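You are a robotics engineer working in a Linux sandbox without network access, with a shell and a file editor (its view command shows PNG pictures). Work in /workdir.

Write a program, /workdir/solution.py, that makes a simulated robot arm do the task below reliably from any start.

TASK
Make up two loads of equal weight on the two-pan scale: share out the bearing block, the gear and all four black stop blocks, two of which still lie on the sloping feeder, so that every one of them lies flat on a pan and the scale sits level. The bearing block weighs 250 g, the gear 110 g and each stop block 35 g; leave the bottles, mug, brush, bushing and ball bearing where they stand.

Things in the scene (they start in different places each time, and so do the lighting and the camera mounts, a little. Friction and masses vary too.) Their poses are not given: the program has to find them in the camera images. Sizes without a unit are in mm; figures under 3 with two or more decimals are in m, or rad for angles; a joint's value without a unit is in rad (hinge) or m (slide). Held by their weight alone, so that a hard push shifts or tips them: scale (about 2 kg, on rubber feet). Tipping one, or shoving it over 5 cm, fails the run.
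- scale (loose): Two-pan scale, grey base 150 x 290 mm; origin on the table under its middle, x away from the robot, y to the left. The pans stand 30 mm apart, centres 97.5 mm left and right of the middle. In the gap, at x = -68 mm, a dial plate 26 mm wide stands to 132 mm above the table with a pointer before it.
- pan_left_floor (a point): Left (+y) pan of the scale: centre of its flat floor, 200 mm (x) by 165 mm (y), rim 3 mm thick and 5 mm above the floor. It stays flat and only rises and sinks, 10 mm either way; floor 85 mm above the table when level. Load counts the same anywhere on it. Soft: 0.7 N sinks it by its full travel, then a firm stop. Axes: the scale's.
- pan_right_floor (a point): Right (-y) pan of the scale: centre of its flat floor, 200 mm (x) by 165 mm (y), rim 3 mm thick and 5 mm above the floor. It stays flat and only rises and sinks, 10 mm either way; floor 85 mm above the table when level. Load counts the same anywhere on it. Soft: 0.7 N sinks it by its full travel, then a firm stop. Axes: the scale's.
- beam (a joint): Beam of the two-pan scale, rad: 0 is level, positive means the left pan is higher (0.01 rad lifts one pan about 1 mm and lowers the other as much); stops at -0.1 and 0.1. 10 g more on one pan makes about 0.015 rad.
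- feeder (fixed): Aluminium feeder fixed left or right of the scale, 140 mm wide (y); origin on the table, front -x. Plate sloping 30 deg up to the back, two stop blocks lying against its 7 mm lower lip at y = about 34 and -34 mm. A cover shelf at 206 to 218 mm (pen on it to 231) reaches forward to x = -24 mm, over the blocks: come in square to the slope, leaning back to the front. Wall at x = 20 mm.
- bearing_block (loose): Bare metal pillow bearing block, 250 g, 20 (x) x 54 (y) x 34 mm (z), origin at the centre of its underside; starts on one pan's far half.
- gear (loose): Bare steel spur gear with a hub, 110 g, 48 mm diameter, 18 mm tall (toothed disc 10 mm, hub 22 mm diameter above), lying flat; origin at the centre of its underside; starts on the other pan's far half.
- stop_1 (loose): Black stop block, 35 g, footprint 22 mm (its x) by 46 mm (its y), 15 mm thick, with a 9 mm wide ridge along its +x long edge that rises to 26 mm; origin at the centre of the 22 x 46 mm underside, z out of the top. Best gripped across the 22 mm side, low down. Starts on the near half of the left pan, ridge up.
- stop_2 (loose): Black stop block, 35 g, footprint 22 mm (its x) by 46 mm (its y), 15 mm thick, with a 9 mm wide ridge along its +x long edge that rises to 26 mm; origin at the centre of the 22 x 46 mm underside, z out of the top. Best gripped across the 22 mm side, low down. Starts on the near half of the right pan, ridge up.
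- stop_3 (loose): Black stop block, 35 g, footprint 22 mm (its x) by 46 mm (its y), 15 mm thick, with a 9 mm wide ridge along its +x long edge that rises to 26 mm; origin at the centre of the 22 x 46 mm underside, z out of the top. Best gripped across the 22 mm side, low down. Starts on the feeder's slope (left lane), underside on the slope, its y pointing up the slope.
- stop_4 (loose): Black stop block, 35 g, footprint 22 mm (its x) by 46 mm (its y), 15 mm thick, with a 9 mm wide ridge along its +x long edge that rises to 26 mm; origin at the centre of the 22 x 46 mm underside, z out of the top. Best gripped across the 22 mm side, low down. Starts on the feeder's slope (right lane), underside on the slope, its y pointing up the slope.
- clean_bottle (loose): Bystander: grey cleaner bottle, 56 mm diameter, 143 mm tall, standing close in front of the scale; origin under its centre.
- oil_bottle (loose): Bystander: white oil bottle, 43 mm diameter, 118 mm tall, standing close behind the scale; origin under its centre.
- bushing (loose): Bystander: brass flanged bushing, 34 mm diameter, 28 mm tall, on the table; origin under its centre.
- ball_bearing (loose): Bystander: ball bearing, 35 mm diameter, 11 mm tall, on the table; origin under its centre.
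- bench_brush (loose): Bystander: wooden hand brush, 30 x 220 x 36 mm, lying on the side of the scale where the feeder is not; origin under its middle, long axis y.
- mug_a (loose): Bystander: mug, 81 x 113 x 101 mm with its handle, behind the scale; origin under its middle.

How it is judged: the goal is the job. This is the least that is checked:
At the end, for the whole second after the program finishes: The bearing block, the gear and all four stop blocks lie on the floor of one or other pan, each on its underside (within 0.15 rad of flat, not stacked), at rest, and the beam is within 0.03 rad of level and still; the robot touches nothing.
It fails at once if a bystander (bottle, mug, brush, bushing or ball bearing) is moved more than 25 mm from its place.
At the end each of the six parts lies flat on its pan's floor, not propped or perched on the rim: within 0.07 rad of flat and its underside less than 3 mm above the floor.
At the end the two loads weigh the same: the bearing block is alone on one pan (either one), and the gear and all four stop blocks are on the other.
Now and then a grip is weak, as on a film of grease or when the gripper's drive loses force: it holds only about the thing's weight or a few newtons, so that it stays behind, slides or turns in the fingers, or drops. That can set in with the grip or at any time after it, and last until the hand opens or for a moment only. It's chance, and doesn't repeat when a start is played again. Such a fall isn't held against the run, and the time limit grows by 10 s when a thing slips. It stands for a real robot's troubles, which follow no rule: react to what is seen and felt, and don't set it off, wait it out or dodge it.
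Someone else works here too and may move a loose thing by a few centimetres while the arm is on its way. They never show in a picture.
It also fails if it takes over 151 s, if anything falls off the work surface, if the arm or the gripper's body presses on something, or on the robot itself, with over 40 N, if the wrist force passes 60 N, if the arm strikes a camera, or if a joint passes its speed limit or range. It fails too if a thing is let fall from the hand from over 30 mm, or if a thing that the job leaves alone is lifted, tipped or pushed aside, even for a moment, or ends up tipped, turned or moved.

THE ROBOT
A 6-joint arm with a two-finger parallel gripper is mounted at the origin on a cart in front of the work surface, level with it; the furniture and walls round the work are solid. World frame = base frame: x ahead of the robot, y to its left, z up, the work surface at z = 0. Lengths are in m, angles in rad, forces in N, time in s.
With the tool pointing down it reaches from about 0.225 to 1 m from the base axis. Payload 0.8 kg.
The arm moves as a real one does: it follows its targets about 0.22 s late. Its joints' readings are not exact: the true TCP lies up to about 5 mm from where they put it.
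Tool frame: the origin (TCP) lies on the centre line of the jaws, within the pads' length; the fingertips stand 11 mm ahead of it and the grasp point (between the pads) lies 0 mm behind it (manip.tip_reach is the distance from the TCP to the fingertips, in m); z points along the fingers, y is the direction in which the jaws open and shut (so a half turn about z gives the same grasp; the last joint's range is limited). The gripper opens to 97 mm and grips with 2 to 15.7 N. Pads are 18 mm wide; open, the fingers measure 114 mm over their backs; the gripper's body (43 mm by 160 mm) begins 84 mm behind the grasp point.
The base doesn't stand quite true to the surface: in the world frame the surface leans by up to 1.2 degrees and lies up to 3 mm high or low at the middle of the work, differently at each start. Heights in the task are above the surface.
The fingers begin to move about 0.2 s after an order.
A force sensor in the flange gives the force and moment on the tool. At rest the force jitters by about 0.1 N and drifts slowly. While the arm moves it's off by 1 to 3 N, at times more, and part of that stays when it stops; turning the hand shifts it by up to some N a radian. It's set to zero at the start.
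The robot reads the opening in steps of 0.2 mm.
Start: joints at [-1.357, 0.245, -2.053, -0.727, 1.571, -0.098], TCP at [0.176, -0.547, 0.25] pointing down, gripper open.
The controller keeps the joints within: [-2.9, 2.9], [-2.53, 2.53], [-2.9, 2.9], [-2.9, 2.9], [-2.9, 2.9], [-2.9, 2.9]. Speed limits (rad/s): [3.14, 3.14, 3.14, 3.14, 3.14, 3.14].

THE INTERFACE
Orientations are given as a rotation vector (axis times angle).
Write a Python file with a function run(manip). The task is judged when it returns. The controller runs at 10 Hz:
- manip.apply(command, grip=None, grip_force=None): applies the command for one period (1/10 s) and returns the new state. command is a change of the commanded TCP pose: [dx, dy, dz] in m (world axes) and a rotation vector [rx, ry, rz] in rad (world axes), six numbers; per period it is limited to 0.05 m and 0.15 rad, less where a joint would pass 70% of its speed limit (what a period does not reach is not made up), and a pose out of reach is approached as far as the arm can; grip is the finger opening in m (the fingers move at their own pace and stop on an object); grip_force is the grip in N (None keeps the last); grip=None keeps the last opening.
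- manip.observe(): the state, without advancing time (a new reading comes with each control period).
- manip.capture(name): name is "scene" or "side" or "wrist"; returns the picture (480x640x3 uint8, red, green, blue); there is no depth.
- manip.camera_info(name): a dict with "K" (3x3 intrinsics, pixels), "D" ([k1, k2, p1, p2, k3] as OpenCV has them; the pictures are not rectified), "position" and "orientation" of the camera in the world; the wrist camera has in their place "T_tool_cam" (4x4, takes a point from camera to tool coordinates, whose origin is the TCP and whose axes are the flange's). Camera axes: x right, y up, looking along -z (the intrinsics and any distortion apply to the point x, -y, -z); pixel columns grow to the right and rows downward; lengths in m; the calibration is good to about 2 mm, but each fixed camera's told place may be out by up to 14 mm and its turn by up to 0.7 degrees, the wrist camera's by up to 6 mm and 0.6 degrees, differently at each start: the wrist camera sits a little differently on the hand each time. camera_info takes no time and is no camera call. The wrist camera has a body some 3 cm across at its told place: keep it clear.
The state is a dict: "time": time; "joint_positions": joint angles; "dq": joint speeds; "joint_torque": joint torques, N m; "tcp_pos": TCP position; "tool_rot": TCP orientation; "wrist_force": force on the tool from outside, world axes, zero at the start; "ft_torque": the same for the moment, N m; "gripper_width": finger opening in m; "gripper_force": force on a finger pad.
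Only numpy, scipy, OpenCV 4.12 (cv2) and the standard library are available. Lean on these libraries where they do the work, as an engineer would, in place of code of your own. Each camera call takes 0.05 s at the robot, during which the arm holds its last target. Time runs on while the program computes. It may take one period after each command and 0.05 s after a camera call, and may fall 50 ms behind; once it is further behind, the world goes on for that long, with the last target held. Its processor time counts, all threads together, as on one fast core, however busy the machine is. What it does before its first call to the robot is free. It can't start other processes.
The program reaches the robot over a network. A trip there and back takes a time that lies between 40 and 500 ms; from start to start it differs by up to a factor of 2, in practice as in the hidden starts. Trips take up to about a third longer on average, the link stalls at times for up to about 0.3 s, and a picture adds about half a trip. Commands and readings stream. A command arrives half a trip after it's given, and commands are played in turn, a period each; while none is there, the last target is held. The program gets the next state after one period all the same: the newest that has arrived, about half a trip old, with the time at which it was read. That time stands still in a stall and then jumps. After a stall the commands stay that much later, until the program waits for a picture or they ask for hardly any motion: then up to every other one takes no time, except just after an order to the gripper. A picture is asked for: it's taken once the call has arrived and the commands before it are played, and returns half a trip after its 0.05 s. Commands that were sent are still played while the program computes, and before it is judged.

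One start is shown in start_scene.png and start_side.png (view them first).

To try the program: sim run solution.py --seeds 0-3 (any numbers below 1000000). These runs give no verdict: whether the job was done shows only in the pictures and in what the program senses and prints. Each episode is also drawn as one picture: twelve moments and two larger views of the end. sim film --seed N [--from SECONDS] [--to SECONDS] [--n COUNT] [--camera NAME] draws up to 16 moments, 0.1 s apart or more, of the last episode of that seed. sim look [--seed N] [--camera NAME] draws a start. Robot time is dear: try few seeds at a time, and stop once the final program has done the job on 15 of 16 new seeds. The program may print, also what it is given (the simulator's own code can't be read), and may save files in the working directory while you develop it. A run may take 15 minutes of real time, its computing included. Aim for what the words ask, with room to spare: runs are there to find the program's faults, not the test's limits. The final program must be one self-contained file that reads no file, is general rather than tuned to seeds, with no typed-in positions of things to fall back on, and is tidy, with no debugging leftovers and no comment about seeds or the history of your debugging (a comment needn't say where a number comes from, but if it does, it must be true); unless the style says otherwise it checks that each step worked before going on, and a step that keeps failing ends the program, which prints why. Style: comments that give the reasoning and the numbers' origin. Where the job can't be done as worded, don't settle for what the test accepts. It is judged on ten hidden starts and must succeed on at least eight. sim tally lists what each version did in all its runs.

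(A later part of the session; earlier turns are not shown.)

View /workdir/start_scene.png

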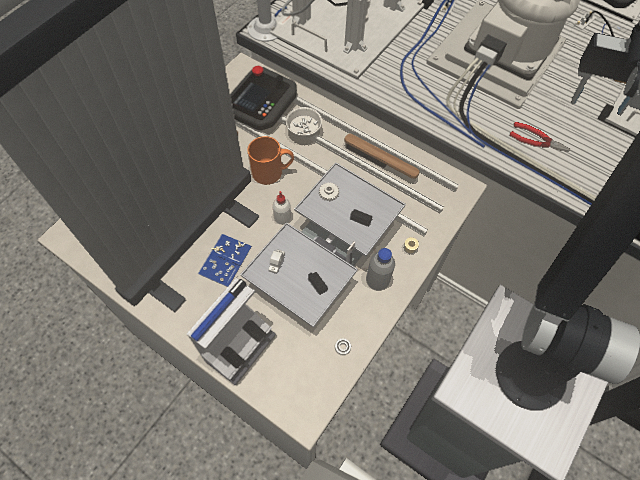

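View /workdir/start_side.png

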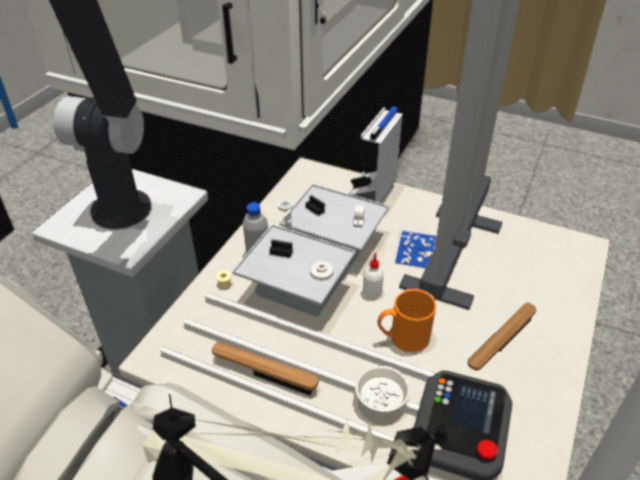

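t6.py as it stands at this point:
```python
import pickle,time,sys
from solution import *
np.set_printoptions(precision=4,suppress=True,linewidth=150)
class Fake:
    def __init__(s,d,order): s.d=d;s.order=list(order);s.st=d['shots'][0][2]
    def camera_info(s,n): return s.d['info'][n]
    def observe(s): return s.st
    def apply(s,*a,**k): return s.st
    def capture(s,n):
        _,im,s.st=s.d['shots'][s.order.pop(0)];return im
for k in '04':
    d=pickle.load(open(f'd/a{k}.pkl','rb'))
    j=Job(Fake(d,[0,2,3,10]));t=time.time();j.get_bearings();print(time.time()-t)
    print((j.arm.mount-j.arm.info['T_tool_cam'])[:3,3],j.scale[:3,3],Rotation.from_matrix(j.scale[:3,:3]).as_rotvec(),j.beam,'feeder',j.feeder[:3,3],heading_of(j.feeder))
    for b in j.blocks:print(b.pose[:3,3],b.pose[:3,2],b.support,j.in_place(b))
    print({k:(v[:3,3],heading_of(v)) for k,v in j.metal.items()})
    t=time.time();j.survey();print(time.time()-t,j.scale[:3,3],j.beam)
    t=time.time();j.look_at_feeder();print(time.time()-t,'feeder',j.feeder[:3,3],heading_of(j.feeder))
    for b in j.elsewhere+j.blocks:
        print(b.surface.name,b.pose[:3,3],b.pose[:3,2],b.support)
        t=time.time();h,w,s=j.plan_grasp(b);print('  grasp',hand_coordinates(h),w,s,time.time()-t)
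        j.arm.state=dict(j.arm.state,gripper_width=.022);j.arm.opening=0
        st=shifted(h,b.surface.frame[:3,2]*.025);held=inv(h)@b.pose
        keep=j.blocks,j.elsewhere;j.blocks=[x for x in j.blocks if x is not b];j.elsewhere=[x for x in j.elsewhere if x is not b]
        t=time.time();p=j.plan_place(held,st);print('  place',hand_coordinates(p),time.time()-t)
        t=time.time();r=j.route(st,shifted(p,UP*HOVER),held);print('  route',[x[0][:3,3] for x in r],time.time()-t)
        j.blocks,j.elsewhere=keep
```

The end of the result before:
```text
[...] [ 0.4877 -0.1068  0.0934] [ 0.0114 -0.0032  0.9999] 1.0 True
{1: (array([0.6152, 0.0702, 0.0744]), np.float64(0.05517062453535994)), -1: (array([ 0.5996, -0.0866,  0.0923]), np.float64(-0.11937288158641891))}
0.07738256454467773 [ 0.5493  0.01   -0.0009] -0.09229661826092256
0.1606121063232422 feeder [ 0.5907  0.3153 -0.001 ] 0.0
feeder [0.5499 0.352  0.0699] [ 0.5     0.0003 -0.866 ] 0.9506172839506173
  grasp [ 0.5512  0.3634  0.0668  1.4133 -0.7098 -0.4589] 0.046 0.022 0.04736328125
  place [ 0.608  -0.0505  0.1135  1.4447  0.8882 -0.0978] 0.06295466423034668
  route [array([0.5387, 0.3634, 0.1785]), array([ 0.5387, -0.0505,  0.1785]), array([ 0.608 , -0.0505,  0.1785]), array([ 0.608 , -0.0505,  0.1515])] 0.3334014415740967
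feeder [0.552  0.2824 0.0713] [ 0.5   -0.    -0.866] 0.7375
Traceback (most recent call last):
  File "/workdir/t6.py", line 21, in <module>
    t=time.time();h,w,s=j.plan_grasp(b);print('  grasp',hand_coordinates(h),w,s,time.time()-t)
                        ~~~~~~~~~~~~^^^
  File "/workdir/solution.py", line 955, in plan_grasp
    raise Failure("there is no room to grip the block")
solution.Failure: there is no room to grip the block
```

```bash
cd /workdir; wc -l solution.py; cat > t7.py <<'E'
exec(open('t6.py').read().split("for k in '04'")[0])
for k,ps in (('0',[(562,354.5,50,2.5),(562.7,282.4,51,2.3)]),('4',[(535,-247,50,-2.7),(529.6,-313.8,51,-3)])):
    d=pickle.load(open(f'd/a{k}.pkl','rb'))
    j=Job(Fake(d,[0,2,9,10,11,12]));j.get_bearings()
    V=[j.arm.look() for i in range(4)]
    print(j.feeder[:3,3],heading_of(j.feeder))
    for p in ps:
        F=pose(np.array(p[:3])*MM,UP*p[3]*DEG)@pose(rotvec=[0,-30*DEG,0]);T=F@pose(rotvec=-UP*90*DEG)
        for vs in [V]+[[v] for v in V]:
            T1,s=fit_block(vs,T,F,[.05,.05,.05,.01,.01,1],(8,4,2,2));print(T1[:3,3],(inv(j.scale)@T1)[2,3].round(4),round(s,2))
E
python3 t7.py
```

```text
1098 solution.py
   8.1 s  the gear is on the right pan
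[ 0.5907  0.3153 -0.001 ] 0.0
[0.5544 0.3513 0.0649] 0.0647 0.8
[0.5573 0.3526 0.0509] 0.0508 1.0
[0.5576 0.3524 0.0563] 0.0562 1.0
[0.5606 0.3527 0.0578] 0.0577 1.0
[0.5601 0.3606 0.05  ] 0.0499 0.98
[0.5573 0.2826 0.0643] 0.0645 0.75
[0.5574 0.2821 0.0578] 0.0579 1.0
[0.5586 0.2825 0.0599] 0.0601 1.0
[0.5603 0.2826 0.0613] 0.0614 1.0
[0.5622 0.2876 0.0533] 0.0534 0.97
   7.5 s  the gear is on the left pan
[ 0.5605 -0.2896 -0.0003] -0.03490658503988659
[ 0.5296 -0.2497  0.0609] 0.0595 0.82
[ 0.5315 -0.2479  0.0517] 0.0503 1.0
[ 0.5314 -0.249   0.056 ] 0.0546 1.0
[ 0.5331 -0.2491  0.0586] 0.0573 1.0
[ 0.5285 -0.2502  0.0583] 0.0569 1.0
[ 0.5258 -0.3136  0.0613] 0.0595 0.84
[ 0.5272 -0.3132  0.0543] 0.0525 1.0
[ 0.5265 -0.3138  0.0599] 0.0581 1.0
[ 0.5273 -0.3139  0.0618] 0.06 1.0
[ 0.5248 -0.3142  0.0589] 0.057 1.0
```

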